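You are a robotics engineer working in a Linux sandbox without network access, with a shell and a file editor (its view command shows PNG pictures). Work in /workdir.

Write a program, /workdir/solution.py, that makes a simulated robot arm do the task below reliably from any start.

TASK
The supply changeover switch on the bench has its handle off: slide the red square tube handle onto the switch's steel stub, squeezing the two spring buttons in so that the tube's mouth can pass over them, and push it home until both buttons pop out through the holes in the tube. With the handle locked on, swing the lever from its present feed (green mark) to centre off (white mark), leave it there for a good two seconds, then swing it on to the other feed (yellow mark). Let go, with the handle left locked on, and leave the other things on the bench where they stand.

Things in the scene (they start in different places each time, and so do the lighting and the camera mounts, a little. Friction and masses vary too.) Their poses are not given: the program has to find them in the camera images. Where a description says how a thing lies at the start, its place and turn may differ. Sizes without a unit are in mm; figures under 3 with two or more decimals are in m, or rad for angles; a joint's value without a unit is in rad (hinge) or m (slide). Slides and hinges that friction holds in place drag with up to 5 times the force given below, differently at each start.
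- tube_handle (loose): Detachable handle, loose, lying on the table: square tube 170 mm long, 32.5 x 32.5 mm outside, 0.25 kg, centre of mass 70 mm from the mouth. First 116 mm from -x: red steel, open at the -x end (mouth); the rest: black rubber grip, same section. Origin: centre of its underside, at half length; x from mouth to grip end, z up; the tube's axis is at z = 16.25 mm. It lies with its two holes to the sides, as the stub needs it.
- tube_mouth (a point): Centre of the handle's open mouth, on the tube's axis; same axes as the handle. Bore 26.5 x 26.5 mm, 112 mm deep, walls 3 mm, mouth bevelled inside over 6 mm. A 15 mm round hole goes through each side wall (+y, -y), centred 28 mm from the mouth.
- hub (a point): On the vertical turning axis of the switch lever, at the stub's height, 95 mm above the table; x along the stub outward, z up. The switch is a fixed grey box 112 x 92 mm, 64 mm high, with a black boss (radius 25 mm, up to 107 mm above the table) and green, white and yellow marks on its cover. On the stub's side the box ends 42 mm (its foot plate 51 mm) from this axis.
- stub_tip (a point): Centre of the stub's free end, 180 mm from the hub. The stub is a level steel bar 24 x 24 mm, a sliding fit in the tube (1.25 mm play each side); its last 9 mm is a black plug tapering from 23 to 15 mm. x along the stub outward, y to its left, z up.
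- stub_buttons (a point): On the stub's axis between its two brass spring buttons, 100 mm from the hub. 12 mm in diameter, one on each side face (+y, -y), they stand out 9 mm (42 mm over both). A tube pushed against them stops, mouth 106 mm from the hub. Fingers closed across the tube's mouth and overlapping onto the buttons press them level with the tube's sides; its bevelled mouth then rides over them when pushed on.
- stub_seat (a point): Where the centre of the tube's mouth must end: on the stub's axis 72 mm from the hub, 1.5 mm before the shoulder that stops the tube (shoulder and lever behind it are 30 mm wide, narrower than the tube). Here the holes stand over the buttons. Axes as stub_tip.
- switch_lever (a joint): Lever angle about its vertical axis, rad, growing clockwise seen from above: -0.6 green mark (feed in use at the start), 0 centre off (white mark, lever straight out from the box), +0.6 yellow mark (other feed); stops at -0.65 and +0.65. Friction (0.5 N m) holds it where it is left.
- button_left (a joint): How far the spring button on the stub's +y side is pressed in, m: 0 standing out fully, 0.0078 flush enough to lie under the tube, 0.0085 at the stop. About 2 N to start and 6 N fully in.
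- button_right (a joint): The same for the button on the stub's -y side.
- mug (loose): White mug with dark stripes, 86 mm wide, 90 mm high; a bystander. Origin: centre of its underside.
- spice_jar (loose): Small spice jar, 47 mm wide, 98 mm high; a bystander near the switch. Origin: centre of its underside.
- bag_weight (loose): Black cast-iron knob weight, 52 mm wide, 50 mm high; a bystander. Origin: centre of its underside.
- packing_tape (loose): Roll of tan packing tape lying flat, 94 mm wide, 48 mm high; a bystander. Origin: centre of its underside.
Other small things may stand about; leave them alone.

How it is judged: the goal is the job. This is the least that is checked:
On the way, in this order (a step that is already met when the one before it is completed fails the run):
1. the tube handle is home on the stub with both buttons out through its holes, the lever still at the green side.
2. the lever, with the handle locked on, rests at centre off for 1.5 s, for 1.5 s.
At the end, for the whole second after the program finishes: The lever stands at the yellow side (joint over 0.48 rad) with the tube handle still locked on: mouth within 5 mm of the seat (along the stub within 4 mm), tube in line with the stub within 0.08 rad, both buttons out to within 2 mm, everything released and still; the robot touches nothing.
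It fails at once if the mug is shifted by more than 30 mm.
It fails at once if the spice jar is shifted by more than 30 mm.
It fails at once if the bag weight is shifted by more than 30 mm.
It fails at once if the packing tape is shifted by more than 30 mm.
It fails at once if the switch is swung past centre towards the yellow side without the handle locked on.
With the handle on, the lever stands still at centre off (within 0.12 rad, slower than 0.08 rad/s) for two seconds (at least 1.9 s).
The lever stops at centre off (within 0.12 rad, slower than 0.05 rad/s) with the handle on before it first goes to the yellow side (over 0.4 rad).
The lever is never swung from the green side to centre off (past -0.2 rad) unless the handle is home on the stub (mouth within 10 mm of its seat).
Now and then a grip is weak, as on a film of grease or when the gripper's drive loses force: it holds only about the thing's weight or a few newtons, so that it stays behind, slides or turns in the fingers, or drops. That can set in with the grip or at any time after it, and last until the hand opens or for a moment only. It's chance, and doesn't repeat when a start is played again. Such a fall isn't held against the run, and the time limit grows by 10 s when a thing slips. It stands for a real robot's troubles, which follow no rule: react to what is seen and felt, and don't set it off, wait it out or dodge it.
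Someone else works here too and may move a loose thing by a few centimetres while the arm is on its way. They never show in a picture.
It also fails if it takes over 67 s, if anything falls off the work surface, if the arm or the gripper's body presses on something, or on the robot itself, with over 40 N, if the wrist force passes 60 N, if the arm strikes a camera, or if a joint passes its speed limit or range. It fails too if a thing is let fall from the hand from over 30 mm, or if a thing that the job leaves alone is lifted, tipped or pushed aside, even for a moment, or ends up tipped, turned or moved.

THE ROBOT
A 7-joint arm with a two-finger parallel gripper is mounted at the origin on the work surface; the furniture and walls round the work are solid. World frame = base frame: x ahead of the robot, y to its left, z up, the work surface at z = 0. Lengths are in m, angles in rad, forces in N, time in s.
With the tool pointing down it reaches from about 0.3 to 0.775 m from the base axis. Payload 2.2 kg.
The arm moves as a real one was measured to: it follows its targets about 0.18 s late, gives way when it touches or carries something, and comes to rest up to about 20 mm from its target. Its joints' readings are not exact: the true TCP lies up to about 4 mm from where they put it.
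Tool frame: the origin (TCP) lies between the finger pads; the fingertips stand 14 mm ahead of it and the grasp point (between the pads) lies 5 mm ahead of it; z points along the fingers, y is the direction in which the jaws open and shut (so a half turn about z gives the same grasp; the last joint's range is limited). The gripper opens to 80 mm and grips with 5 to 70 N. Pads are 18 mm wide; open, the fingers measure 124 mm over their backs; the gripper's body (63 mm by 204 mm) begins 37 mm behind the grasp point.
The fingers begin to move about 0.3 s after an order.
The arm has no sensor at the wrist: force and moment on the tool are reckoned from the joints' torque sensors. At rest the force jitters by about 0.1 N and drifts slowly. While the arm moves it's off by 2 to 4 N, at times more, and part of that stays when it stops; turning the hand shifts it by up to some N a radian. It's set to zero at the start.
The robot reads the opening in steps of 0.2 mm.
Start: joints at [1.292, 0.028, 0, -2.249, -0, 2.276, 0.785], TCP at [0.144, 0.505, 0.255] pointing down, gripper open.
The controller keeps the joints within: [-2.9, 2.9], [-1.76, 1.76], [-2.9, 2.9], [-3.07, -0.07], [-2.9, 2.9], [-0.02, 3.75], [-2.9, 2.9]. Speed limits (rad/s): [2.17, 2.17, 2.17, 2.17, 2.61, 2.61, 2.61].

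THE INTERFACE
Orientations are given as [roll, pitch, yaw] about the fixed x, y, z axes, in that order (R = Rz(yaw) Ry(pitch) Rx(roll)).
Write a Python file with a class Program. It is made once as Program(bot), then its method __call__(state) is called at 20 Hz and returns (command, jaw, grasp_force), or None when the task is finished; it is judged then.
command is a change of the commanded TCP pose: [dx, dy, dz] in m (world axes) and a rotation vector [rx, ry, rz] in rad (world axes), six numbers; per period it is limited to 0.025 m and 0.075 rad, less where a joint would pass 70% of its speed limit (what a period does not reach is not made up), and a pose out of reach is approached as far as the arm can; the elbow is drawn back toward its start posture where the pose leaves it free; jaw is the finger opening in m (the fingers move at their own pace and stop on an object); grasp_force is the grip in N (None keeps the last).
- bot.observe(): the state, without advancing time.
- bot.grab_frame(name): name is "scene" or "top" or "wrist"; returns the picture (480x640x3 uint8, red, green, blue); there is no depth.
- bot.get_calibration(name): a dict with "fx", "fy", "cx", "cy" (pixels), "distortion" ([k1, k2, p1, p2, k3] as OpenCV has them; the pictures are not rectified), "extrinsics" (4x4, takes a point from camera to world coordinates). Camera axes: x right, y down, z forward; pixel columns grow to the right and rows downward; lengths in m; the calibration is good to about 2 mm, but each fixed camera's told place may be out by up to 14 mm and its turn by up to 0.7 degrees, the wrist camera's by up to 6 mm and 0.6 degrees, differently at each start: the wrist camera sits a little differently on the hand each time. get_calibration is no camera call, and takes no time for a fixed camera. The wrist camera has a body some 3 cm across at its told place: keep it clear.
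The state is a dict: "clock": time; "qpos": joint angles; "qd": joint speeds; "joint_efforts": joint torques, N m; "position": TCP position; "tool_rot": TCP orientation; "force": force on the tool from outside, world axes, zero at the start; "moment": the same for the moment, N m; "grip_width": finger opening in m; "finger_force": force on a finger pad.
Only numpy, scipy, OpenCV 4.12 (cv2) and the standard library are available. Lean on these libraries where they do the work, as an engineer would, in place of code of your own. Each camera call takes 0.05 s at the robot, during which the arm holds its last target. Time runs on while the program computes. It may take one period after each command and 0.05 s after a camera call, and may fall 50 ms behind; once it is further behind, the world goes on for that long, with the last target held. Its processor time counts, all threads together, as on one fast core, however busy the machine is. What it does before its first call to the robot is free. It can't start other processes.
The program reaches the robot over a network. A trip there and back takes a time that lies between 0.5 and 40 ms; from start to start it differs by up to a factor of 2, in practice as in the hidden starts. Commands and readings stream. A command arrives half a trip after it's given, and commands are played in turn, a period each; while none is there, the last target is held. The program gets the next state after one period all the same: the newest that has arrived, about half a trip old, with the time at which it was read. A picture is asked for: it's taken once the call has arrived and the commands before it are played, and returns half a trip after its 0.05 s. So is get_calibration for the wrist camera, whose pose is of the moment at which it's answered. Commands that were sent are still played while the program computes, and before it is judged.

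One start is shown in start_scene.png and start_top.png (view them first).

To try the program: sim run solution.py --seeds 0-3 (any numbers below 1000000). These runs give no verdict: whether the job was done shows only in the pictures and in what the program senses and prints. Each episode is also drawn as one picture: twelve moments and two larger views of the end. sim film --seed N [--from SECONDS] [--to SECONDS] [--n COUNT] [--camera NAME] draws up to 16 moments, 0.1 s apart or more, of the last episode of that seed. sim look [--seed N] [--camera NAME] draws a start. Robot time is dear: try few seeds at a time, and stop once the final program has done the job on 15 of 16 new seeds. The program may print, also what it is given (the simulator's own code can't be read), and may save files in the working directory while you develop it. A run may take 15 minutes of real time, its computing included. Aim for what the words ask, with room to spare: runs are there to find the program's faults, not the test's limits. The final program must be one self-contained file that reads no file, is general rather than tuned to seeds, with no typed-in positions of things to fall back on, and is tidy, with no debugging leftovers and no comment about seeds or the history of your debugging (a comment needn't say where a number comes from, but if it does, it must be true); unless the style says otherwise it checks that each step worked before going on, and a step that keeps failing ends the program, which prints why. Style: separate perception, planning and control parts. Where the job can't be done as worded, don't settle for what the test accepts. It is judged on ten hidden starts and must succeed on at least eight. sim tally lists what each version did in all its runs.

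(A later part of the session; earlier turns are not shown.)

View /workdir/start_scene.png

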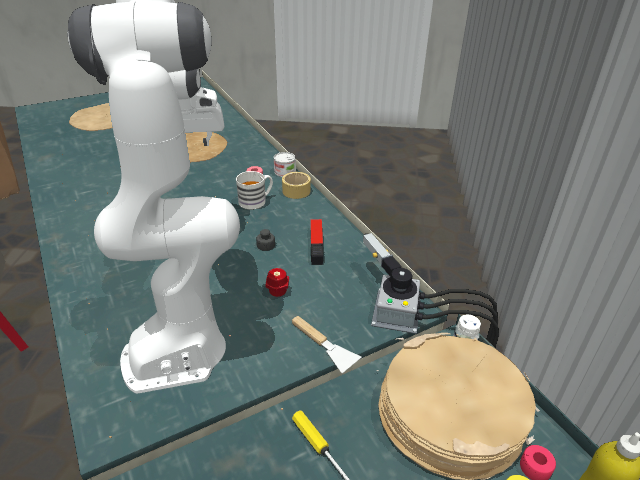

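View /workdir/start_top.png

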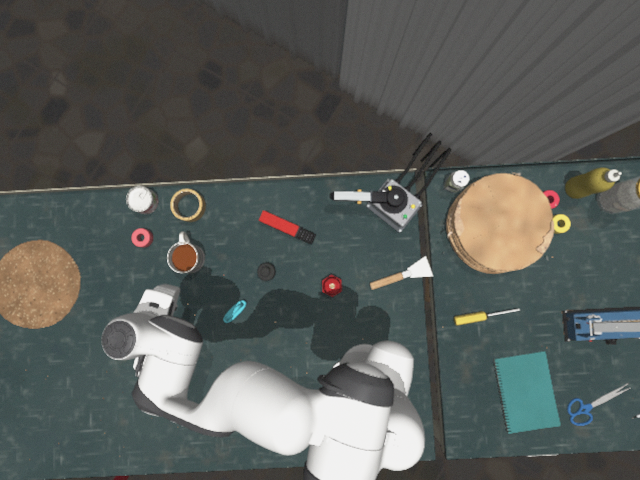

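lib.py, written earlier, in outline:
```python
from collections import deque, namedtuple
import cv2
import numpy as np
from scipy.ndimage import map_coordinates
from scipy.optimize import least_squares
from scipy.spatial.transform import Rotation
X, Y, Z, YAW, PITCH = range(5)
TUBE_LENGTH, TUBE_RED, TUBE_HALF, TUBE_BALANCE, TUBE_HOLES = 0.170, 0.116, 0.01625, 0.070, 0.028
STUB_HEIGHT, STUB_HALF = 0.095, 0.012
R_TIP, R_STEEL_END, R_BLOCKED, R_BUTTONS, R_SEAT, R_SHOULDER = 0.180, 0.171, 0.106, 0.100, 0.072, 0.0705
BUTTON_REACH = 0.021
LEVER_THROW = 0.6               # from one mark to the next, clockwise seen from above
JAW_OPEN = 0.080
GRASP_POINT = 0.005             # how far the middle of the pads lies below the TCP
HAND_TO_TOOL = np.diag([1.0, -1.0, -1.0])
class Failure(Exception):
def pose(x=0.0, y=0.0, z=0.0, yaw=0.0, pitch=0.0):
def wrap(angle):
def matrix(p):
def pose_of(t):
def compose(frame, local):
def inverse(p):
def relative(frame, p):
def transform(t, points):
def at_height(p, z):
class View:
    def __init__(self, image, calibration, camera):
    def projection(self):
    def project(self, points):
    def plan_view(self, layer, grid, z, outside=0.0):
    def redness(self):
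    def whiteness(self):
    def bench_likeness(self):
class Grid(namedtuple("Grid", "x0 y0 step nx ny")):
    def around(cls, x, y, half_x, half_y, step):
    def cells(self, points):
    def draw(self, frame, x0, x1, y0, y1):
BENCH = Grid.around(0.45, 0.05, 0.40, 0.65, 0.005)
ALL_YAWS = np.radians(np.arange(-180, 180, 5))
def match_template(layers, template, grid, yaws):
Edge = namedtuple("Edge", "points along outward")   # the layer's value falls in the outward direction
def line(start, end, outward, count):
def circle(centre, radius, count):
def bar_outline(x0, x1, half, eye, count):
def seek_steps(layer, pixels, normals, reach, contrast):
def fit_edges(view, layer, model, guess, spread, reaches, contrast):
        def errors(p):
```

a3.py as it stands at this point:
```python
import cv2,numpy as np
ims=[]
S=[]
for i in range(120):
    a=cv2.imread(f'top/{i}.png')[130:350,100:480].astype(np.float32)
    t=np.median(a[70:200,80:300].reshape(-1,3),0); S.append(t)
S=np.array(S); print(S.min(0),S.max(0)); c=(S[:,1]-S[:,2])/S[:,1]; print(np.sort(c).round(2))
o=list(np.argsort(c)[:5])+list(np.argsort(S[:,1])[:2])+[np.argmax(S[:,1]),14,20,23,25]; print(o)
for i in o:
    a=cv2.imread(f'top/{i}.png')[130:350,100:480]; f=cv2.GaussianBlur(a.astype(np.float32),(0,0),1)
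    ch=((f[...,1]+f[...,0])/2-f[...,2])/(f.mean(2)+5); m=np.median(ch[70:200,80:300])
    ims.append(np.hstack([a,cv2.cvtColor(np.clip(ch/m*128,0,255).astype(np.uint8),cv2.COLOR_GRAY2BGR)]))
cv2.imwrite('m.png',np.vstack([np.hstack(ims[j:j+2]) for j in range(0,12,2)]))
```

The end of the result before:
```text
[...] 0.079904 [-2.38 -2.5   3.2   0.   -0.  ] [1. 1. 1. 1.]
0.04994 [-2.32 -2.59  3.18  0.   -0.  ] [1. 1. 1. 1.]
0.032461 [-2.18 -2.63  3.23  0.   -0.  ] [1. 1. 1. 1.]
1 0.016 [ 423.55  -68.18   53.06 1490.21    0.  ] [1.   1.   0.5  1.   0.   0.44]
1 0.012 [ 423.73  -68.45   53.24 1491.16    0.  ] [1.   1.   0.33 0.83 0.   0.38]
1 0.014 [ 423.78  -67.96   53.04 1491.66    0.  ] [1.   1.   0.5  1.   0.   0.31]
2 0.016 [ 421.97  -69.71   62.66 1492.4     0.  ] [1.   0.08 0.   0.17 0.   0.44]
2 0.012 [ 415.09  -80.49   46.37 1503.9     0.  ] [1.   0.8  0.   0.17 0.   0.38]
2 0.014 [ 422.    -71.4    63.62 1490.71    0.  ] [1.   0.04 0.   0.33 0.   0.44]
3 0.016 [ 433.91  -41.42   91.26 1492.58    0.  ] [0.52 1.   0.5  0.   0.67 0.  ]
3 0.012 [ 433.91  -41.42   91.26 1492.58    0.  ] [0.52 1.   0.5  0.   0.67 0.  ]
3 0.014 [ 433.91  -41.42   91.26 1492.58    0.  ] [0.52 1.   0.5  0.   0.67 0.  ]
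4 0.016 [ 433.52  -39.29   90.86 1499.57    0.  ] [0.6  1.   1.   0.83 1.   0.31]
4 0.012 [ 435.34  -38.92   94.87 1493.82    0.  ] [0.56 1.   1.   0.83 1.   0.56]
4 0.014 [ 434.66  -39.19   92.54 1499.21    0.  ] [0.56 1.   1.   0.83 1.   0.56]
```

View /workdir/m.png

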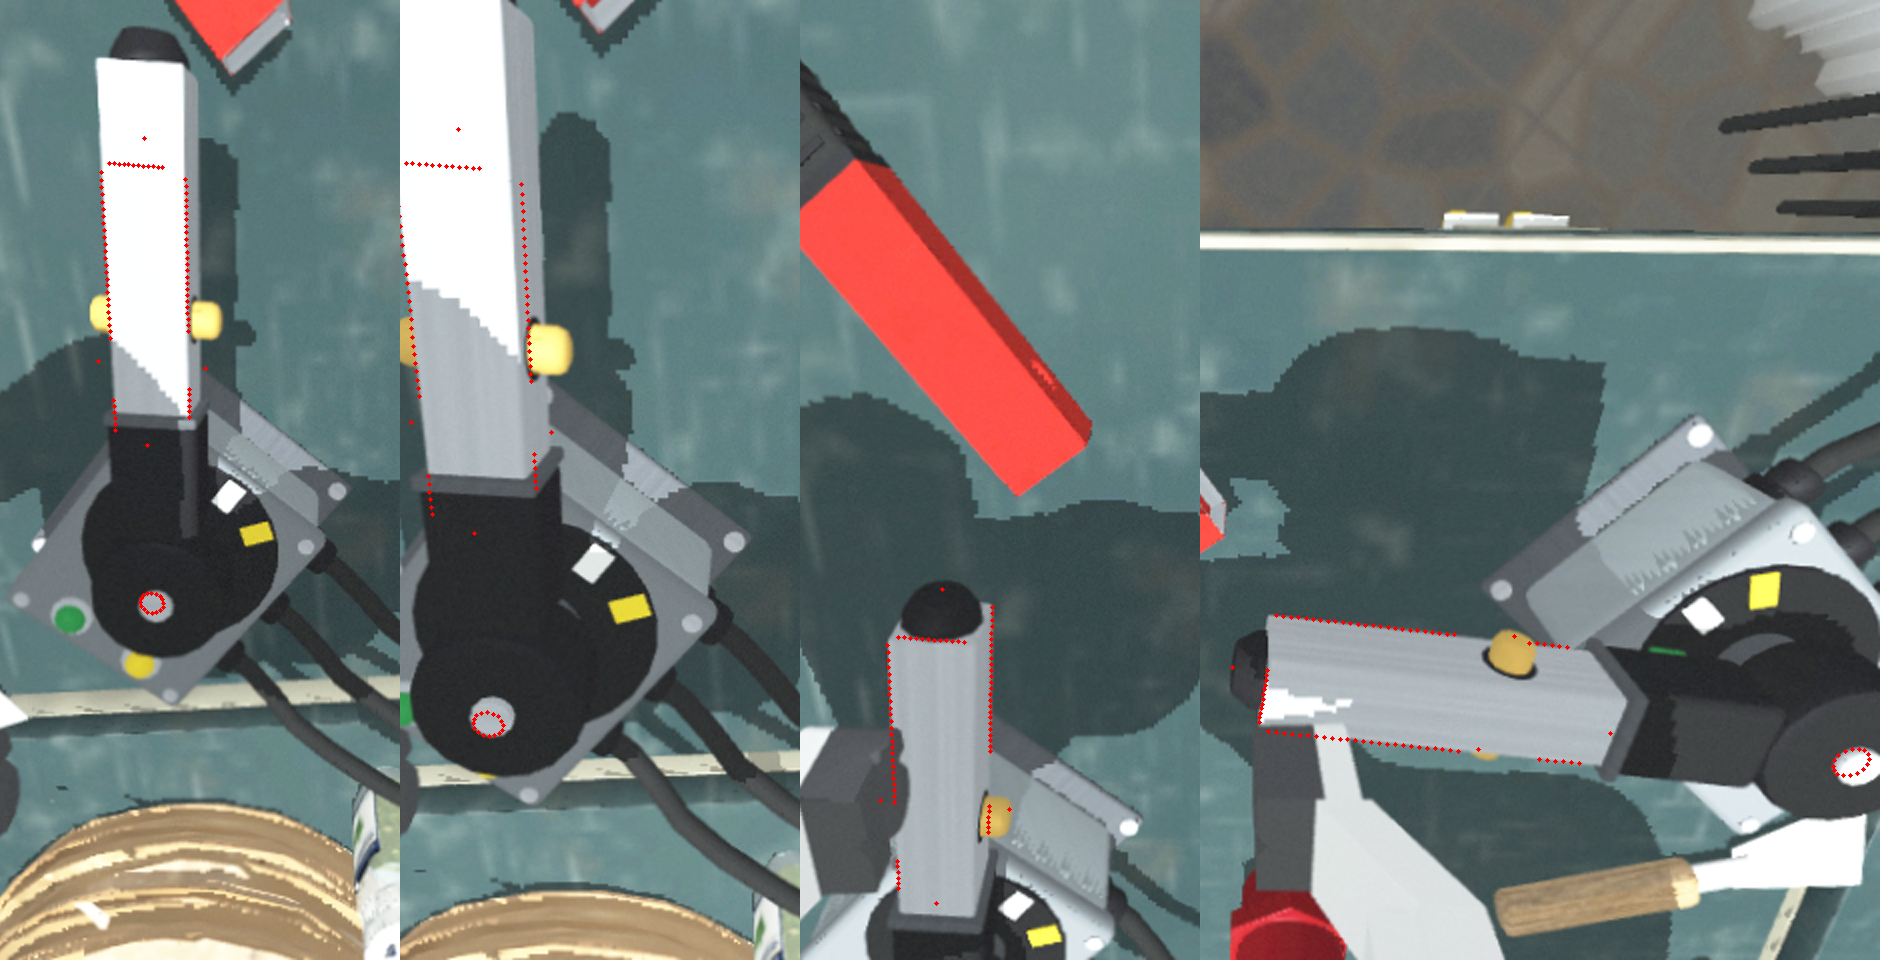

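```bash
cd /workdir; cat > src/c_percep.py <<'E'
def camera_offset(view, opening):
    """How far the wrist camera sits from its told place, from a view posed in the hand frame.

    It is measured on the seams between the white fingers and their dark tips.
    """
    def seams(_eye):
        edges = []
        for side in (1, -1):
            front, ledge = side * (opening / 2 + 0.00895), side * (opening / 2 + 0.0077)
            edges.append(line((0.0086, front, -0.009), (0.0086, front, 0.002), (0, -side, 0), 14))
            edges.append(line((0.007, ledge, 0.004), (-0.007, ledge, 0.004), (0, -side, 0), 14))
        return edges

    fitted, matched = fit_edges(view, view.whiteness(), seams, pose(), (0.004, 0.004, 0.004, 1e-5, 1e-5),
                                (28, 12, 4, 3), 0.12)
    return -fitted[:3] if matched.min() > 0.5 else None


def spot_switch(view, grid, yaws):
    """Rough pose of the switch: a light bar with free flanks that ends in a dark lever on a box."""
    white = view.whiteness()
    light = np.clip(white / np.median(white) - 1, -0.5, 1)
    bench = np.clip(view.bench_likeness() * 2, 0, 1)
    layers = [view.plan_view(layer, grid, STUB_HEIGHT + STUB_HALF) for layer in (light, bench)]
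    template = [(0, 1.0, R_SHOULDER, R_STEEL_END, -STUB_HALF, STUB_HALF),
                (0, -0.4, 0.115, 0.185, 0.015, 0.030), (0, -0.4, 0.115, 0.185, -0.030, -0.015),
                (0, -0.6, 0.010, 0.066, -0.014, 0.014), (0, -0.2, 0.173, 0.190, -0.012, 0.012),
                (1, -0.4, -0.035, 0.035, -0.035, 0.035), (1, 0.2, 0.115, 0.185, 0.018, 0.032),
                (1, 0.2, 0.115, 0.185, -0.032, -0.018)]
    # The template turns about the middle of the stub, where a wrong heading matters least.
    middle = 0.110
    centred = [(layer, weight, x0 - middle, x1 - middle, y0, y1) for layer, weight, x0, x1, y0, y1 in template]
    found, score = match_template(layers, centred, grid, yaws)
    return compose(found, pose(-middle, 0, STUB_HEIGHT)) if score > 0.65 else None


def measure_switch(view, guess):
    """Fine pose of the switch from a view straight above the stub."""
    def outline(eye):
        edges = bar_outline(0.112, 0.167, STUB_HALF, eye, 24) + bar_outline(0.076, 0.088, STUB_HALF, eye, 6)
        edges.append(line((R_STEEL_END, -0.009, STUB_HALF), (R_STEEL_END, 0.009, STUB_HALF), (1, 0, 0), 12))
        sight = np.array([eye[Z], 0, R_BUTTONS - eye[X]]) / np.hypot(eye[Z], R_BUTTONS - eye[X])
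        for across in (sight, -sight):
            for side in (1, -1):
                x, _, z = np.array([R_BUTTONS, 0, 0]) + 0.006 * across
                edges.append(line((x, side * 0.015, z), (x, side * 0.018, z), across, 4))
        return edges

    fitted, matched = fit_edges(view, view.rgb[..., 0] / 255, outline, guess, (0.005, 0.005, 0.0005, 0.05, 1e-5),
                                (12, 6, 3), 0.05)
    return fitted if min(matched[:2].min(), matched[4]) > 0.6 else None


def spot_tube(view, grid, axis_height, yaws):
    """Rough pose of a level tube: a red bar that runs on in a black one."""
    red = view.redness()
    bench = np.clip(view.bench_likeness() * 2, 0, 1)
    black = (1 - bench) * (1 - red) * np.clip((130 - view.rgb.max(axis=2)) / 30, 0, 1)
    z = axis_height + 0.8 * TUBE_HALF
    layers = [view.plan_view(red, grid, z, 0.3), view.plan_view(black, grid, z, 0.3)]
    h, end = TUBE_HALF, TUBE_RED / 2
    template = [(0, 1.0, -end, end, -h, h),
                (0, -0.3, -end, end, h + 0.004, h + 0.016), (0, -0.3, -end, end, -h - 0.016, -h - 0.004),
                (0, -0.1, -end - 0.015, -end, -h, h), (0, -0.2, end, end + 0.015, -h, h),
                (1, 0.5, end, TUBE_LENGTH - end, -h, h), (1, -0.1, -end - 0.030, -end, -h, h)]
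    found, score = match_template(layers, template, grid, yaws)
    return compose(found, pose(-end, 0, axis_height)) if score > 0.7 else None


def measure_tube(view, guess, spread, reaches, start=0.004):
    """Fine pose of the tube from the outline of its red part, used from start onward."""
    def outline(eye):
        h = TUBE_HALF
        edges = bar_outline(start, TUBE_RED - 0.004, h, eye, 30)
        edges.append(line((TUBE_RED, -0.8 * h, h), (TUBE_RED, 0.8 * h, h), (1, 0, 0), 12))
        if start < 0.010 and eye[X] > 0:
            edges.append(line((0, -0.8 * h, h), (0, 0.8 * h, h), (-1, 0, 0), 12))
        return edges

    fitted, matched = fit_edges(view, view.redness(), outline, guess, spread, reaches, 0.3)
    return fitted if matched[:2].mean() > 0.4 and matched[2:].max() > 0.6 else None


def find_tube(view, near, radius, yaws):
    """Pose of a level tube that lies within radius of the pose near, and at its height."""
    middle = compose(near, pose(TUBE_RED / 2))
    half = radius + 0.115
    guess = spot_tube(view, Grid.around(middle[X], middle[Y], half, half, 0.004), near[Z], yaws)
    if guess is None:
        return None
    return measure_tube(view, guess, (0.005, 0.005, 0.0002, 0.05, 1e-5), (24, 10, 4, 3))


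def tube_in_hand(view, expected):
    """Pose of the held tube from a view posed in the hand frame, or None if it is not about as expected."""
    beyond_fingers = max(-expected[X] + 0.015, 0.011)
    return measure_tube(view, expected, (0.006, 0.001, 0.003, 0.005, 0.05), (60, 30, 10, 4, 3), beyond_fingers)


def shows_red(view, frame, x0, x1):
    """Share of a strip along the top of a tube in the given frame that looks red."""
    strip = np.array([[x, y, TUBE_HALF] for x in np.linspace(x0, x1, 9) for y in (-0.004, 0, 0.004)])
    pixels = view.project(transform(matrix(frame), strip))
    return map_coordinates(view.redness(), pixels.T[::-1], order=1).mean()


def button_reach(view, tube):
    """How far brass shows from the tube's axis on either side of its holes."""
    r, g, b = cv2.split(view.rgb)
    brass = ((g - b > 0.3 * g) & (g > 0.65 * r) & (r > 0.95 * g) & (r > 80)).astype(np.float32)
    along, across = np.meshgrid(np.linspace(-0.003, 0.003, 7), np.arange(0.016, 0.026, 0.00025))
    reaches = []
    for side in (1, -1):
        points = np.c_[TUBE_HOLES + along.ravel(), side * across.ravel(), np.zeros(along.size)]
        pixels = view.project(transform(matrix(tube), points))
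        rows = map_coordinates(brass, pixels.T[::-1], order=1).reshape(along.shape).mean(axis=1) > 0.5
        reaches.append(across[rows, 0].max() if rows.sum() >= 3 else 0.0)
    return np.array(reaches)


def obstacle_masks(view, grid, tube, switch):
    """Cells taken by low things (dark or tan) and by tall or unknown ones, other than tube and switch."""
    likeness = view.bench_likeness()
    foreign = ((likeness < 0.15) | (likeness > 2.6)).astype(np.uint8)
    r, g, b = cv2.split(view.rgb + 1)
    dark = view.rgb.max(axis=2) < 105
    tan = ((r - b) / r > 0.12) & ((r - g) / r < 0.27)
    tall = cv2.morphologyEx((foreign & ~(dark | tan)).astype(np.uint8), cv2.MORPH_OPEN, np.ones((2, 2)))
    tall = cv2.morphologyEx(tall, cv2.MORPH_CLOSE, np.ones((5, 5))) & foreign
    foreign = cv2.morphologyEx(foreign, cv2.MORPH_OPEN, np.ones((3, 3)))

    def cover(frame, z, x0, x1, half):
        corners = np.array([[x, y, dz] for x in (x0, x1) for y in (-half, half) for dz in z])
        hull = cv2.convexHull(np.round(view.project(transform(matrix(frame), corners))).astype(np.int32))
        for mask in (foreign, tall):
            cv2.fillConvexPoly(mask, hull, 0)

    cover(tube, (-TUBE_HALF, TUBE_HALF), -0.010, TUBE_LENGTH + 0.010, TUBE_HALF + 0.009)
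    cover(switch, (-STUB_HALF, STUB_HALF), 0, R_TIP + 0.010, BUTTON_REACH + 0.008)
    cover(compose(switch, pose(yaw=-LEVER_THROW)), (-STUB_HEIGHT, -0.030), -0.070, 0.058, 0.066)
    masks = [view.plan_view(mask.astype(np.float32), grid, z, 1.0) > 0.5 for mask, z in ((foreign, 0.025), (tall, 0.06))]
    return [cv2.morphologyEx(mask.astype(np.uint8), cv2.MORPH_OPEN, np.ones((2, 2))) > 0 for mask in masks]


E
cat > src/d_plan.py <<'E'
# =============================================================================== planning

LOW_THINGS, TALL_THINGS = 0.050, 0.100      # heights of the two kinds of obstacle
AMPLE = 0.020                               # clearance beyond this earns nothing
WRIST_RANGE = 2.72
WRIST_AT_ZERO_YAW = 0.785
GRIP_RISE = 0.0105                          # TCP above the tube's axis when it is taken from the bench
FITTING_GRIPS = (0.030, 0.090)              # where along the tube it can be held, seen and fitted

Grasp = namedtuple("Grasp", "grip jaw clearance")     # grip is the hand's pose in the tube frame


def wrist_angle(hand):
    """Angle of the last joint for a hand pose, the elbow being upright."""
    return wrap(WRIST_AT_ZERO_YAW + np.arctan2(hand[Y], hand[X]) - hand[YAW])


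def unwind(hand):
    """The same pose, its yaw on the turn that the last joint can reach."""
    result = hand.copy()
    result[YAW] = WRIST_AT_ZERO_YAW + np.arctan2(hand[Y], hand[X]) - wrist_angle(hand)
    return result


def reachable(hand):
    return 0.30 < np.hypot(hand[X], hand[Y]) < 0.76 and abs(wrist_angle(hand)) < WRIST_RANGE


def lattice(xs, ys, zs):
    return np.array(np.meshgrid(xs, ys, zs), float).reshape(3, -1).T


def hand_points(jaw):
    """Points on the underside of fingers, gripper body and wrist camera, in the hand frame."""
    inner = jaw / 2
    parts = [lattice((-0.010, 0.010), (side * inner, side * (inner + back)), (z,))
             for side in (1, -1) for z, back in ((-0.014, 0.015), (0.012, 0.022))]
    parts.append(lattice(np.linspace(-0.0315, 0.0315, 5), np.linspace(-0.102, 0.102, 15), (0.032,)))
    parts.append(lattice(np.linspace(0.045, 0.102, 5), np.linspace(-0.036, 0.020, 5), (0.058,)))
    return np.vstack(parts)


TUBE_POINTS = lattice(np.linspace(0, TUBE_LENGTH, 13), (-TUBE_HALF, TUBE_HALF), (-TUBE_HALF, TUBE_HALF))


def fit_for_fitting(grip):
    return abs(grip[YAW]) < 0.5 and abs(grip[PITCH]) < 0.2 and FITTING_GRIPS[0] <= grip[X] <= FITTING_GRIPS[1]


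class Planner:
    """Chooses grasps and routes among upright prisms that stand for the things on the bench."""

    def __init__(self, grid, low, tall, switch):
        self.grid = grid
        box = compose(switch, pose(yaw=-LEVER_THROW))
        stub = (grid.draw(switch, 0, R_TIP, -STUB_HALF, STUB_HALF)
                + grid.draw(switch, R_BUTTONS - 0.006, R_BUTTONS + 0.006, -BUTTON_REACH, BUTTON_REACH))
        prisms = [(low, -1, LOW_THINGS), (tall, -1, TALL_THINGS),
                  (grid.draw(box, -0.060, 0.048, -0.060, 0.060) > 0.5, -1, 0.068),
                  (grid.draw(switch, -0.025, R_SHOULDER, -0.020, 0.020) > 0.5, -1, 0.111),
                  (stub > 0.5, STUB_HEIGHT - STUB_HALF, STUB_HEIGHT + STUB_HALF)]
        self.prisms = [(self._signed_distance(mask), bottom, top) for mask, bottom, top in prisms]

    def _signed_distance(self, mask):
        outside, inside = (cv2.distanceTransform(m.astype(np.uint8), cv2.DIST_L2, 5) for m in (~mask, mask))
        return np.where(mask, 0.5 - inside, outside - 0.5) * self.grid.step

    def clearance(self, poses, points, overhead=True):
        """Least clearance of points carried through poses; with overhead, all above them counts too.

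        Heights are known better than places, so a gap in height counts double.
        """
        world = np.vstack([transform(matrix(p), points) for p in poses])
        cells, z = self.grid.cells(world).T[::-1], world[:, Z]
        least = AMPLE
        for distance, bottom, top in self.prisms:
            gap = z - top if overhead else np.maximum(z - top, bottom - z)
            least = min(least, np.maximum(map_coordinates(distance, cells, order=1, mode="nearest"), 2 * gap).min())
        return least

    def grasp(self, tube):
        """Best grasp of the tube on the bench: clear of things, near its balance, fit for fitting if possible."""
        options = []
        for along in np.arange(0.010, 0.161, 0.010):
            for yaw in (0.0, np.pi):
                for pitch in (0.0, -0.35, 0.35):
                    for jaw in (0.062, 0.048):
                        grip = pose(along, 0, GRIP_RISE, yaw, pitch)
                        cost = (0.1 * abs(along - TUBE_BALANCE) + 0.01 * abs(pitch) + 0.1 * (0.062 - jaw)
                                + 0.007 * (not fit_for_fitting(grip)))
                        options.append((cost, grip, jaw))
        best, best_merit = None, -np.inf
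        for cost, grip, jaw in sorted(options, key=lambda option: option[0]):
            if AMPLE - cost <= best_merit:
                break
            hand = compose(tube, grip)
            if reachable(hand):
                clearance = self.clearance([hand], hand_points(jaw))
                merit = clearance - cost - 2 * max(0.008 - clearance, 0)
                if merit > best_merit:
                    best, best_merit = Grasp(grip, jaw, clearance), merit
        if best is None or best.clearance < -0.002:
            raise Failure("there is no room for the hand anywhere along the handle")
        return best

    def _route_clearance(self, waypoints, held):
        poses = []
        for a, b in zip(waypoints, waypoints[1:]):
            steps = int(max(np.linalg.norm(b[:3] - a[:3]), 0.12 * abs(b[YAW] - a[YAW])) / 0.012) + 2
            poses.extend(np.linspace(a, b, steps))
        return min(self.clearance(poses, hand_points(2 * TUBE_HALF)),
                   self.clearance(poses, transform(matrix(held), TUBE_POINTS), overhead=False))

    def way_out(self, hand, held):
        """Pose from which the tube can go straight up: hand itself, or slid out from under the stub."""
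        slides = [(0.0, 0.0)] + [(length, heading) for length in (0.02, 0.04, 0.07, 0.10)
                                 for heading in np.radians(np.arange(0, 360, 30))]
        at_start = self._route_clearance([hand, hand], held)
        best, best_merit = hand, -np.inf
        for length, heading in slides:
            if min(at_start, 0.012) - 0.02 * length <= best_merit:
                break
            out = hand + pose(length * np.cos(heading), length * np.sin(heading))
            merit = min(self._route_clearance([hand, out, at_height(out, 0.16)], held), 0.012) - 0.02 * length
            if merit > best_merit and (length == 0 or reachable(out)):
                best, best_merit = out, merit
        return best

    def route(self, hand, goal, held):
        """Waypoints that carry the tube to goal, no higher than the things in between call for."""
        goal = unwind(goal)
        for height in (0.050, 0.085, 0.106, 0.140, 0.155):
            height = max(height, goal[Z], hand[Z])
            across = [at_height(hand, height), at_height(goal, height)]
            ends = min(self._route_clearance([end, end], held) for end in across)
            if ends > 0.008 and self._route_clearance(across, held) >= min(ends, 0.015) - 0.003:
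                break
        return across + [goal]

    def resting_place(self, tube, grip, toward):
        """A pose on the bench where the tube can be laid from this grip and taken again for fitting."""
        centre, ideal = compose(tube, pose(TUBE_BALANCE)), pose(TUBE_BALANCE, 0, GRIP_RISE)
        now, last = wrist_angle(compose(tube, grip)), wrist_angle(compose(toward, ideal))
        options = []
        for dx, dy, yaw in lattice(*[np.arange(-0.24, 0.241, 0.03)] * 2, np.radians(np.arange(0, 360, 30))):
            bearing = WRIST_AT_ZERO_YAW + np.arctan2(centre[Y] + dy, centre[X] + dx)
            laying, taking = wrap(bearing - yaw - grip[YAW]), wrap(bearing - yaw)
            seconds = np.hypot(dx, dy) / 0.15 + (abs(laying - now) + abs(taking - laying) + abs(last - taking)) / 1.3
            options.append((seconds, centre[X] + dx, centre[Y] + dy, yaw))
        points = hand_points(0.062)
        for _, x, y, yaw in sorted(options):
            place = compose(pose(x, y, TUBE_HALF, yaw), pose(-TUBE_BALANCE))
            if self.clearance([place], TUBE_POINTS) >= AMPLE:
                hands = [compose(place, g) for g in (grip, ideal)]
                if all(map(reachable, hands)) and self.clearance(hands, points) > 0.015:
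                    return place
        raise Failure("there is no free place on the bench to lay the handle down")


E
cat src/[abcd]_*.py > lib.py
cat > a7.py <<'E'
from lib import *
import pickle,time,sys
np.set_printoptions(precision=3,suppress=True,linewidth=200)
c=pickle.load(open('d/s0_0.pkl','rb'))['top'][1]
G=Grid.around(.45,.05,.4,.65,.004)
outs=[];nre=0
for i in range(120):
    im=cv2.imread(f'top/{i}.png'); v=View(im[...,::-1].copy(),c,c['extrinsics'])
    t0=time.time()
    sw=spot_switch(v,BENCH,ALL_YAWS); tb=spot_tube(v,BENCH,TUBE_HALF,ALL_YAWS); t1=time.time()
    if sw is None or tb is None: print(i,'MISS',sw,tb); continue
    low,tall=obstacle_masks(v,G,tb,sw); P=Planner(G,low,tall,sw)
    try: g=P.grasp(tb)
    except Failure as e: print(i,e); continue
    t2=time.time()
    h=unwind(compose(tb,g.grip))+pose(z=.012); held=inverse(g.grip); out=P.way_out(h,held); t3=time.time()
    pre=compose(sw,pose(.2)); fit=fit_for_fitting(g.grip); nre+=not fit
    goal=pre if fit else P.resting_place(compose(out,held),g.grip,pre)
    t4=time.time(); r=P.route(out,compose(goal,g.grip),held); t5=time.time()
    cl=P._route_clearance([out]+r,held); cp=P._route_clearance([compose(pre,pose(.07,0,.01))]*2,pose(-.07,0,-.01))
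    if not fit or g.clearance<.012 or np.any(out!=h) or cl<.012 or cp<.015: print(i,g.grip[[0,3,4]],g.jaw,f'cl {g.clearance*1e3:.0f} route {cl*1e3:.0f} pre {cp*1e3:.0f} h {r[0][2]:.3f} slide',(out-h)[:2],np.diff([t0,t1,t2,t3,t4,t5]).round(2))
    for m,z,col in ((low,.025,(255,0,0)),(tall,.06,(255,0,255))):
        for cn in cv2.findContours(m.astype(np.uint8),cv2.RETR_LIST,cv2.CHAIN_APPROX_NONE)[0]:
            p=np.c_[cn[:,0]*G.step+[G.x0,G.y0],np.full(len(cn),z)]; cv2.polylines(im,[v.project(p).round().astype(np.int32)],True,col)
    for f,L in ((sw,.18),(tb,.17),(goal,.17)):
        u=v.project(transform(matrix(f),np.array([[0,0,.012],[L,0,.012]]))).round().astype(int); cv2.arrowedLine(im,tuple(u[0]),tuple(u[1]),(0,255,0))
    for u in v.project(transform(matrix(compose(tb,g.grip)),hand_points(g.jaw))).round().astype(int): im[u[1],u[0]]=(0,255,255)
    a=im[130:350,100:480].copy(); cv2.putText(a,str(i),(5,20),0,0.6,(0,255,255),2); outs.append((g.clearance,a))
print('regrasps',nre)
outs=[a for _,a in sorted(outs,key=lambda o:o[0])][:20]
cv2.imwrite('m.png',cv2.resize(np.vstack([np.hstack(outs[j:j+4]) for j in range(0,20,4)]),None,fx=1.3,fy=1.3))
E
python3 a7.py
```

View /workdir/m.png

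```text
0 [0.07 0.   0.  ] 0.062 cl 20 route 13 pre 20 h 0.140 slide [0.02 0.  ] [0.56 0.02 0.   0.   0.  ]
1 [0.09 0.   0.35] 0.062 cl 20 route 16 pre 20 h 0.050 slide [-0.02   0.035] [0.56 0.04 0.01 0.02 0.  ]
6 [0.07  3.142 0.   ] 0.062 cl 18 route 18 pre 19 h 0.050 slide [0. 0.] [0.56 0.02 0.   0.01 0.  ]
7 [0.03 0.   0.  ] 0.062 cl 17 route 19 pre 19 h 0.105 slide [0.02 0.  ] [0.56 0.03 0.   0.   0.  ]
10 [0.07  3.142 0.   ] 0.062 cl 18 route 17 pre 19 h 0.050 slide [0. 0.] [0.57 0.02 0.   0.01 0.  ]
Traceback (most recent call last):
  File "/workdir/a7.py", line 18, in <module>
    goal=pre if fit else P.resting_place(compose(out,held),g.grip,pre)
                         ~~~~~~~~~~~~~~~^^^^^^^^^^^^^^^^^^^^^^^^^^^^^^
  File "/workdir/lib.py", line 536, in resting_place
    raise Failure("there is no free place on the bench to lay the handle down")
lib.Failure: there is no free place on the bench to lay the handle down
```

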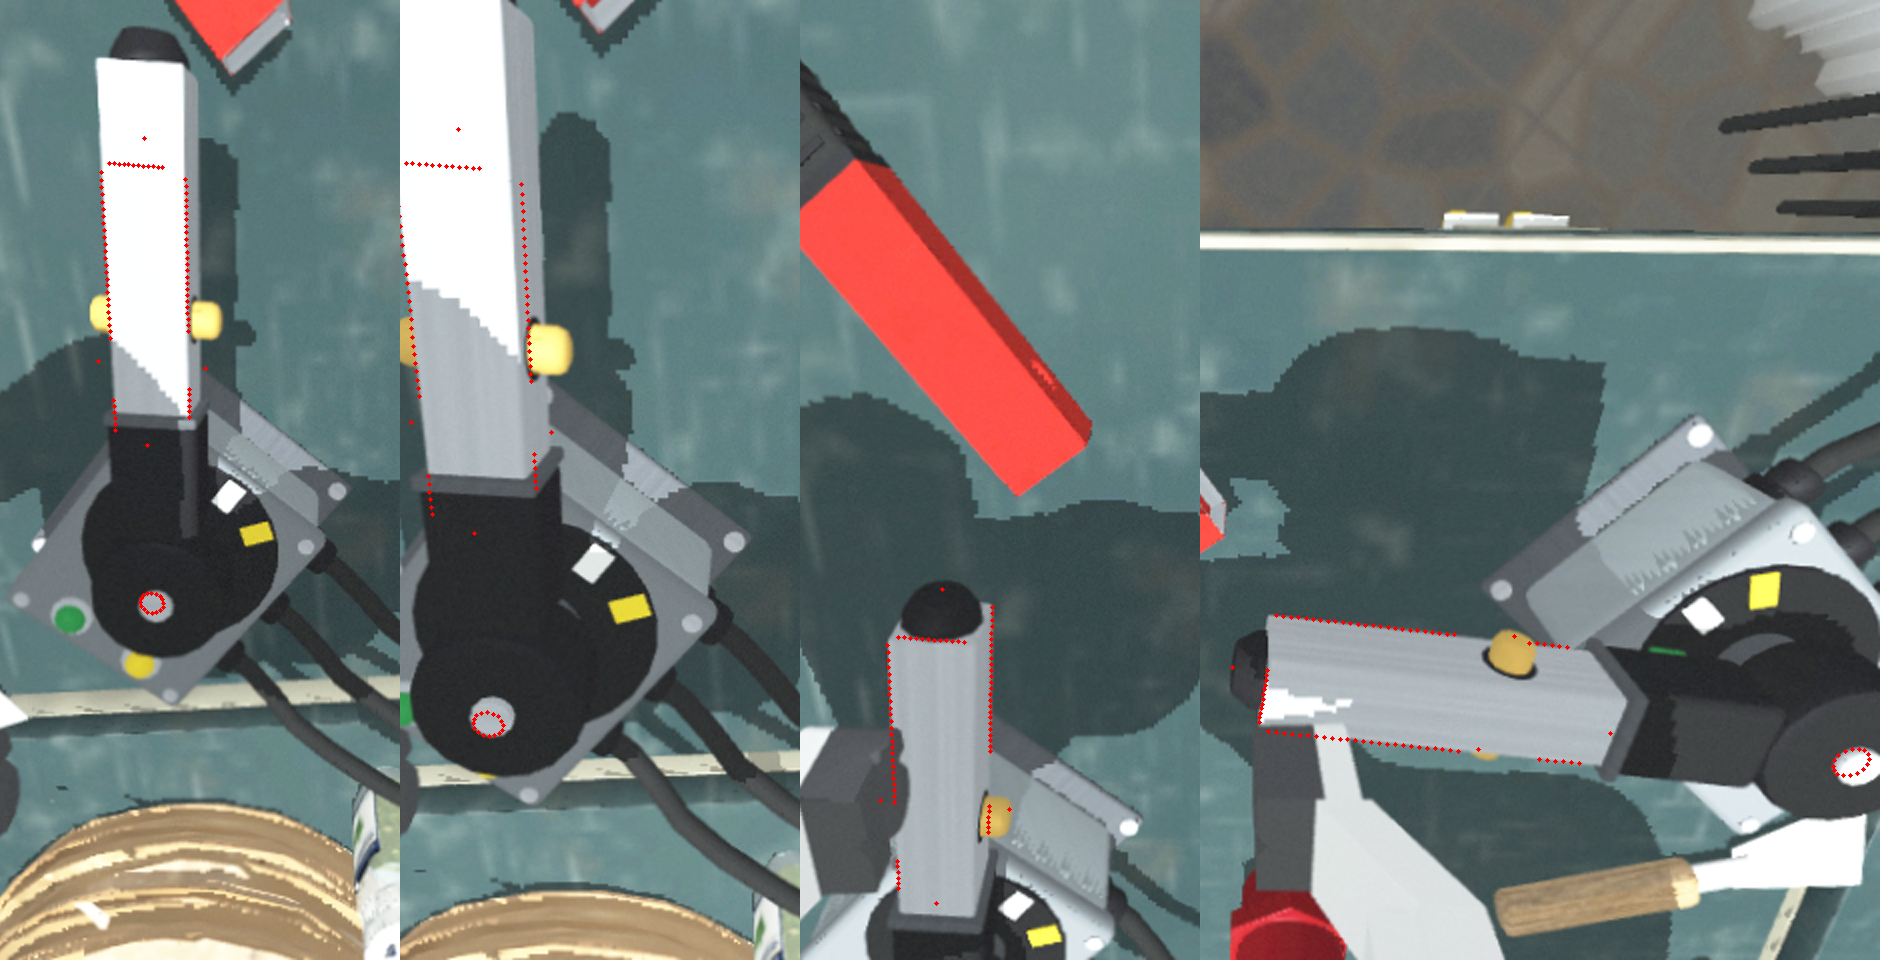

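```bash
cd /workdir; python3 - <<'E'
s=open('a7.py').read()
s=s.replace("    goal=pre if fit else P.resting_place(compose(out,held),g.grip,pre)\n","""    try: goal=pre if fit else P.resting_place(compose(out,held),g.grip,pre)
    except Failure as e: print(i,e,g); goal=pre; g=g._replace(clearance=-1)
""")
open('a7.py','w').write(s)
E
python3 a7.py
```

View /workdir/m.png

```text
0 [0.07 0.   0.  ] 0.062 cl 20 route 13 pre 20 h 0.140 slide [0.02 0.  ] [0.58 0.02 0.   0.   0.  ]
1 [0.09 0.   0.35] 0.062 cl 20 route 16 pre 20 h 0.050 slide [-0.02   0.035] [0.59 0.04 0.01 0.02 0.  ]
6 [0.07  3.142 0.   ] 0.062 cl 18 route 18 pre 19 h 0.050 slide [0. 0.] [0.58 0.03 0.   0.01 0.  ]
7 [0.03 0.   0.  ] 0.062 cl 17 route 19 pre 19 h 0.105 slide [0.02 0.  ] [0.59 0.03 0.   0.   0.  ]
10 [0.07  3.142 0.   ] 0.062 cl 18 route 17 pre 19 h 0.050 slide [0. 0.] [0.6  0.03 0.   0.02 0.  ]
11 there is no free place on the bench to lay the handle down Grasp(grip=array([0.01 , 0.   , 0.011, 3.142, 0.35 ]), jaw=0.062, clearance=np.float64(0.0019969716668128967))
11 [0.01  3.142 0.35 ] 0.062 cl -1000 route 2 pre 19 h 0.140 slide [0. 0.] [0.6  0.04 0.   0.27 0.01]
13 [0.06  3.142 0.   ] 0.062 cl 20 route 20 pre 18 h 0.050 slide [-0.017  0.01 ] [0.59 0.02 0.01 0.02 0.  ]
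17 [0.01 0.   0.  ] 0.048 cl 18 route 18 pre 20 h 0.050 slide [0. 0.] [0.59 0.04 0.   0.02 0.  ]
20 [0.08  3.142 0.   ] 0.062 cl 19 route 18 pre 20 h 0.050 slide [0. 0.] [0.58 0.02 0.   0.01 0.  ]
21 [0.04 0.   0.  ] 0.062 cl 7 route 7 pre 20 h 0.105 slide [0. 0.] [0.58 0.06 0.   0.   0.  ]
28 [0.03 0.   0.  ] 0.062 cl 17 route 6 pre 6 h 0.140 slide [0. 0.] [0.58 0.03 0.   0.   0.  ]
29 [0.07  3.142 0.   ] 0.062 cl 18 route 16 pre 18 h 0.085 slide [0. 0.] [0.58 0.02 0.   0.01 0.  ]
33 [0.01 0.   0.  ] 0.062 cl 20 route 19 pre -1 h 0.050 slide [0. 0.] [0.58 0.04 0.   0.02 0.  ]
40 [0.02  3.142 0.   ] 0.062 cl 18 route 18 pre 19 h 0.050 slide [0. 0.] [0.58 0.03 0.   0.02 0.  ]
44 [0.1 0.  0. ] 0.062 cl 18 route 18 pre 20 h 0.050 slide [0. 0.] [0.56 0.03 0.   0.02 0.  ]
46 [0.13 0.   0.  ] 0.062 cl 18 route 18 pre 19 h 0.050 slide [0. 0.] [0.56 0.05 0.   0.02 0.  ]
47 [0.13 0.   0.  ] 0.062 cl 7 route 7 pre -3 h 0.085 slide [0. 0.] [0.56 0.04 0.   0.02 0.  ]
48 [0.14 0.   0.  ] 0.062 cl 16 route 14 pre 19 h 0.050 slide [0.017 0.01 ] [0.56 0.06 0.   0.02 0.  ]
52 [0.14 0.   0.  ] 0.062 cl 18 route 18 pre 20 h 0.050 slide [0. 0.] [0.56 0.05 0.   0.01 0.  ]
56 [0.09 0.   0.  ] 0.062 cl 3 route 3 pre 20 h 0.105 slide [0. 0.] [0.57 0.04 0.   0.   0.  ]
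62 [0.07  3.142 0.   ] 0.062 cl 18 route 20 pre 19 h 0.085 slide [0. 0.] [0.57 0.02 0.   0.01 0.  ]
63 [0.08 0.   0.  ] 0.062 cl 17 route 13 pre 19 h 0.140 slide [-0.01   0.017] [0.55 0.02 0.   0.   0.  ]
65 [ 0.07   3.142 -0.35 ] 0.062 cl 20 route 17 pre 20 h 0.050 slide [0. 0.] [0.55 0.02 0.   0.02 0.  ]
66 [0.07  3.142 0.   ] 0.062 cl 18 route 14 pre 19 h 0.050 slide [0. 0.] [0.56 0.02 0.   0.01 0.  ]
67 [0.07  3.142 0.   ] 0.062 cl 18 route 18 pre 20 h 0.050 slide [0. 0.] [0.57 0.02 0.   0.01 0.  ]
70 [0.05 0.   0.  ] 0.062 cl 18 route -2 pre -2 h 0.140 slide [0.   0.02] [0.57 0.02 0.   0.   0.  ]
74 [0.07  3.142 0.   ] 0.062 cl 18 route 16 pre 20 h 0.085 slide [0. 0.] [0.57 0.02 0.   0.01 0.  ]
76 [0.07 0.   0.  ] 0.048 cl 10 route 13 pre 20 h 0.140 slide [0. 0.] [0.57 0.03 0.   0.   0.01]
77 [0.09  3.142 0.   ] 0.062 cl 20 route 18 pre 19 h 0.050 slide [0. 0.] [0.57 0.02 0.   0.01 0.  ]
81 [0.13 0.   0.  ] 0.062 cl 20 route 18 pre 18 h 0.050 slide [0. 0.] [0.59 0.04 0.   0.01 0.  ]
82 [0.02 0.   0.  ] 0.062 cl 17 route 17 pre 20 h 0.085 slide [0. 0.] [0.58 0.05 0.   0.02 0.  ]
83 [0.08  3.142 0.   ] 0.048 cl 8 route 16 pre 19 h 0.050 slide [0. 0.] [0.6  0.05 0.   0.02 0.  ]
86 [0.13 0.   0.  ] 0.062 cl 2 route 2 pre 19 h 0.106 slide [0. 0.] [0.58 0.04 0.   0.03 0.  ]
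88 [ 0.01  0.   -0.35] 0.062 cl 20 route 20 pre 20 h 0.050 slide [0. 0.] [0.57 0.05 0.   0.02 0.  ]
89 [0.08  3.142 0.   ] 0.062 cl 19 route 18 pre 18 h 0.085 slide [0. 0.] [0.57 0.02 0.   0.02 0.  ]
90 [0.07  3.142 0.   ] 0.062 cl 18 route 19 pre 20 h 0.050 slide [0. 0.] [0.58 0.03 0.   0.02 0.  ]
92 [0.04  3.142 0.   ] 0.048 cl 10 route 18 pre 18 h 0.050 slide [-0.087  0.05 ] [0.58 0.05 0.04 0.03 0.  ]
94 [0.07  3.142 0.   ] 0.062 cl 20 route 15 pre 20 h 0.050 slide [-0.035  0.02 ] [0.57 0.03 0.02 0.02 0.  ]
99 [0.03 0.   0.  ] 0.062 cl 18 route 13 pre 18 h 0.140 slide [-0.017  0.01 ] [0.58 0.03 0.01 0.   0.01]
101 [0.09  3.142 0.   ] 0.062 cl 20 route 20 pre 20 h 0.050 slide [0. 0.] [0.57 0.02 0.   0.01 0.  ]
102 [0.09  3.142 0.   ] 0.062 cl 20 route 16 pre 20 h 0.085 slide [0. 0.] [0.56 0.02 0.   0.01 0.  ]
108 [0.07  3.142 0.   ] 0.062 cl 18 route 16 pre 20 h 0.050 slide [0. 0.] [0.58 0.02 0.   0.02 0.  ]
110 [0.16 0.   0.  ] 0.062 cl 15 route 16 pre 20 h 0.050 slide [0.  0.1] [0.57 0.06 0.03 0.04 0.  ]
115 [0.1   3.142 0.   ] 0.062 cl 18 route 13 pre 20 h 0.140 slide [0. 0.] [0.61 0.03 0.   0.02 0.01]
117 there is no free place on the bench to lay the handle down Grasp(grip=array([0.16 , 0.   , 0.011, 0.   , 0.   ]), jaw=0.062, clearance=np.float64(0.009118122979998589))
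117 [0.16 0.   0.  ] 0.062 cl -1000 route 13 pre 20 h 0.140 slide [-0.061  0.035] [0.6  0.06 0.05 0.28 0.01]
119 [0.05  3.142 0.   ] 0.062 cl 19 route 18 pre -1 h 0.050 slide [0. 0.] [0.61 0.03 0.   0.02 0.  ]
regrasps 37
```

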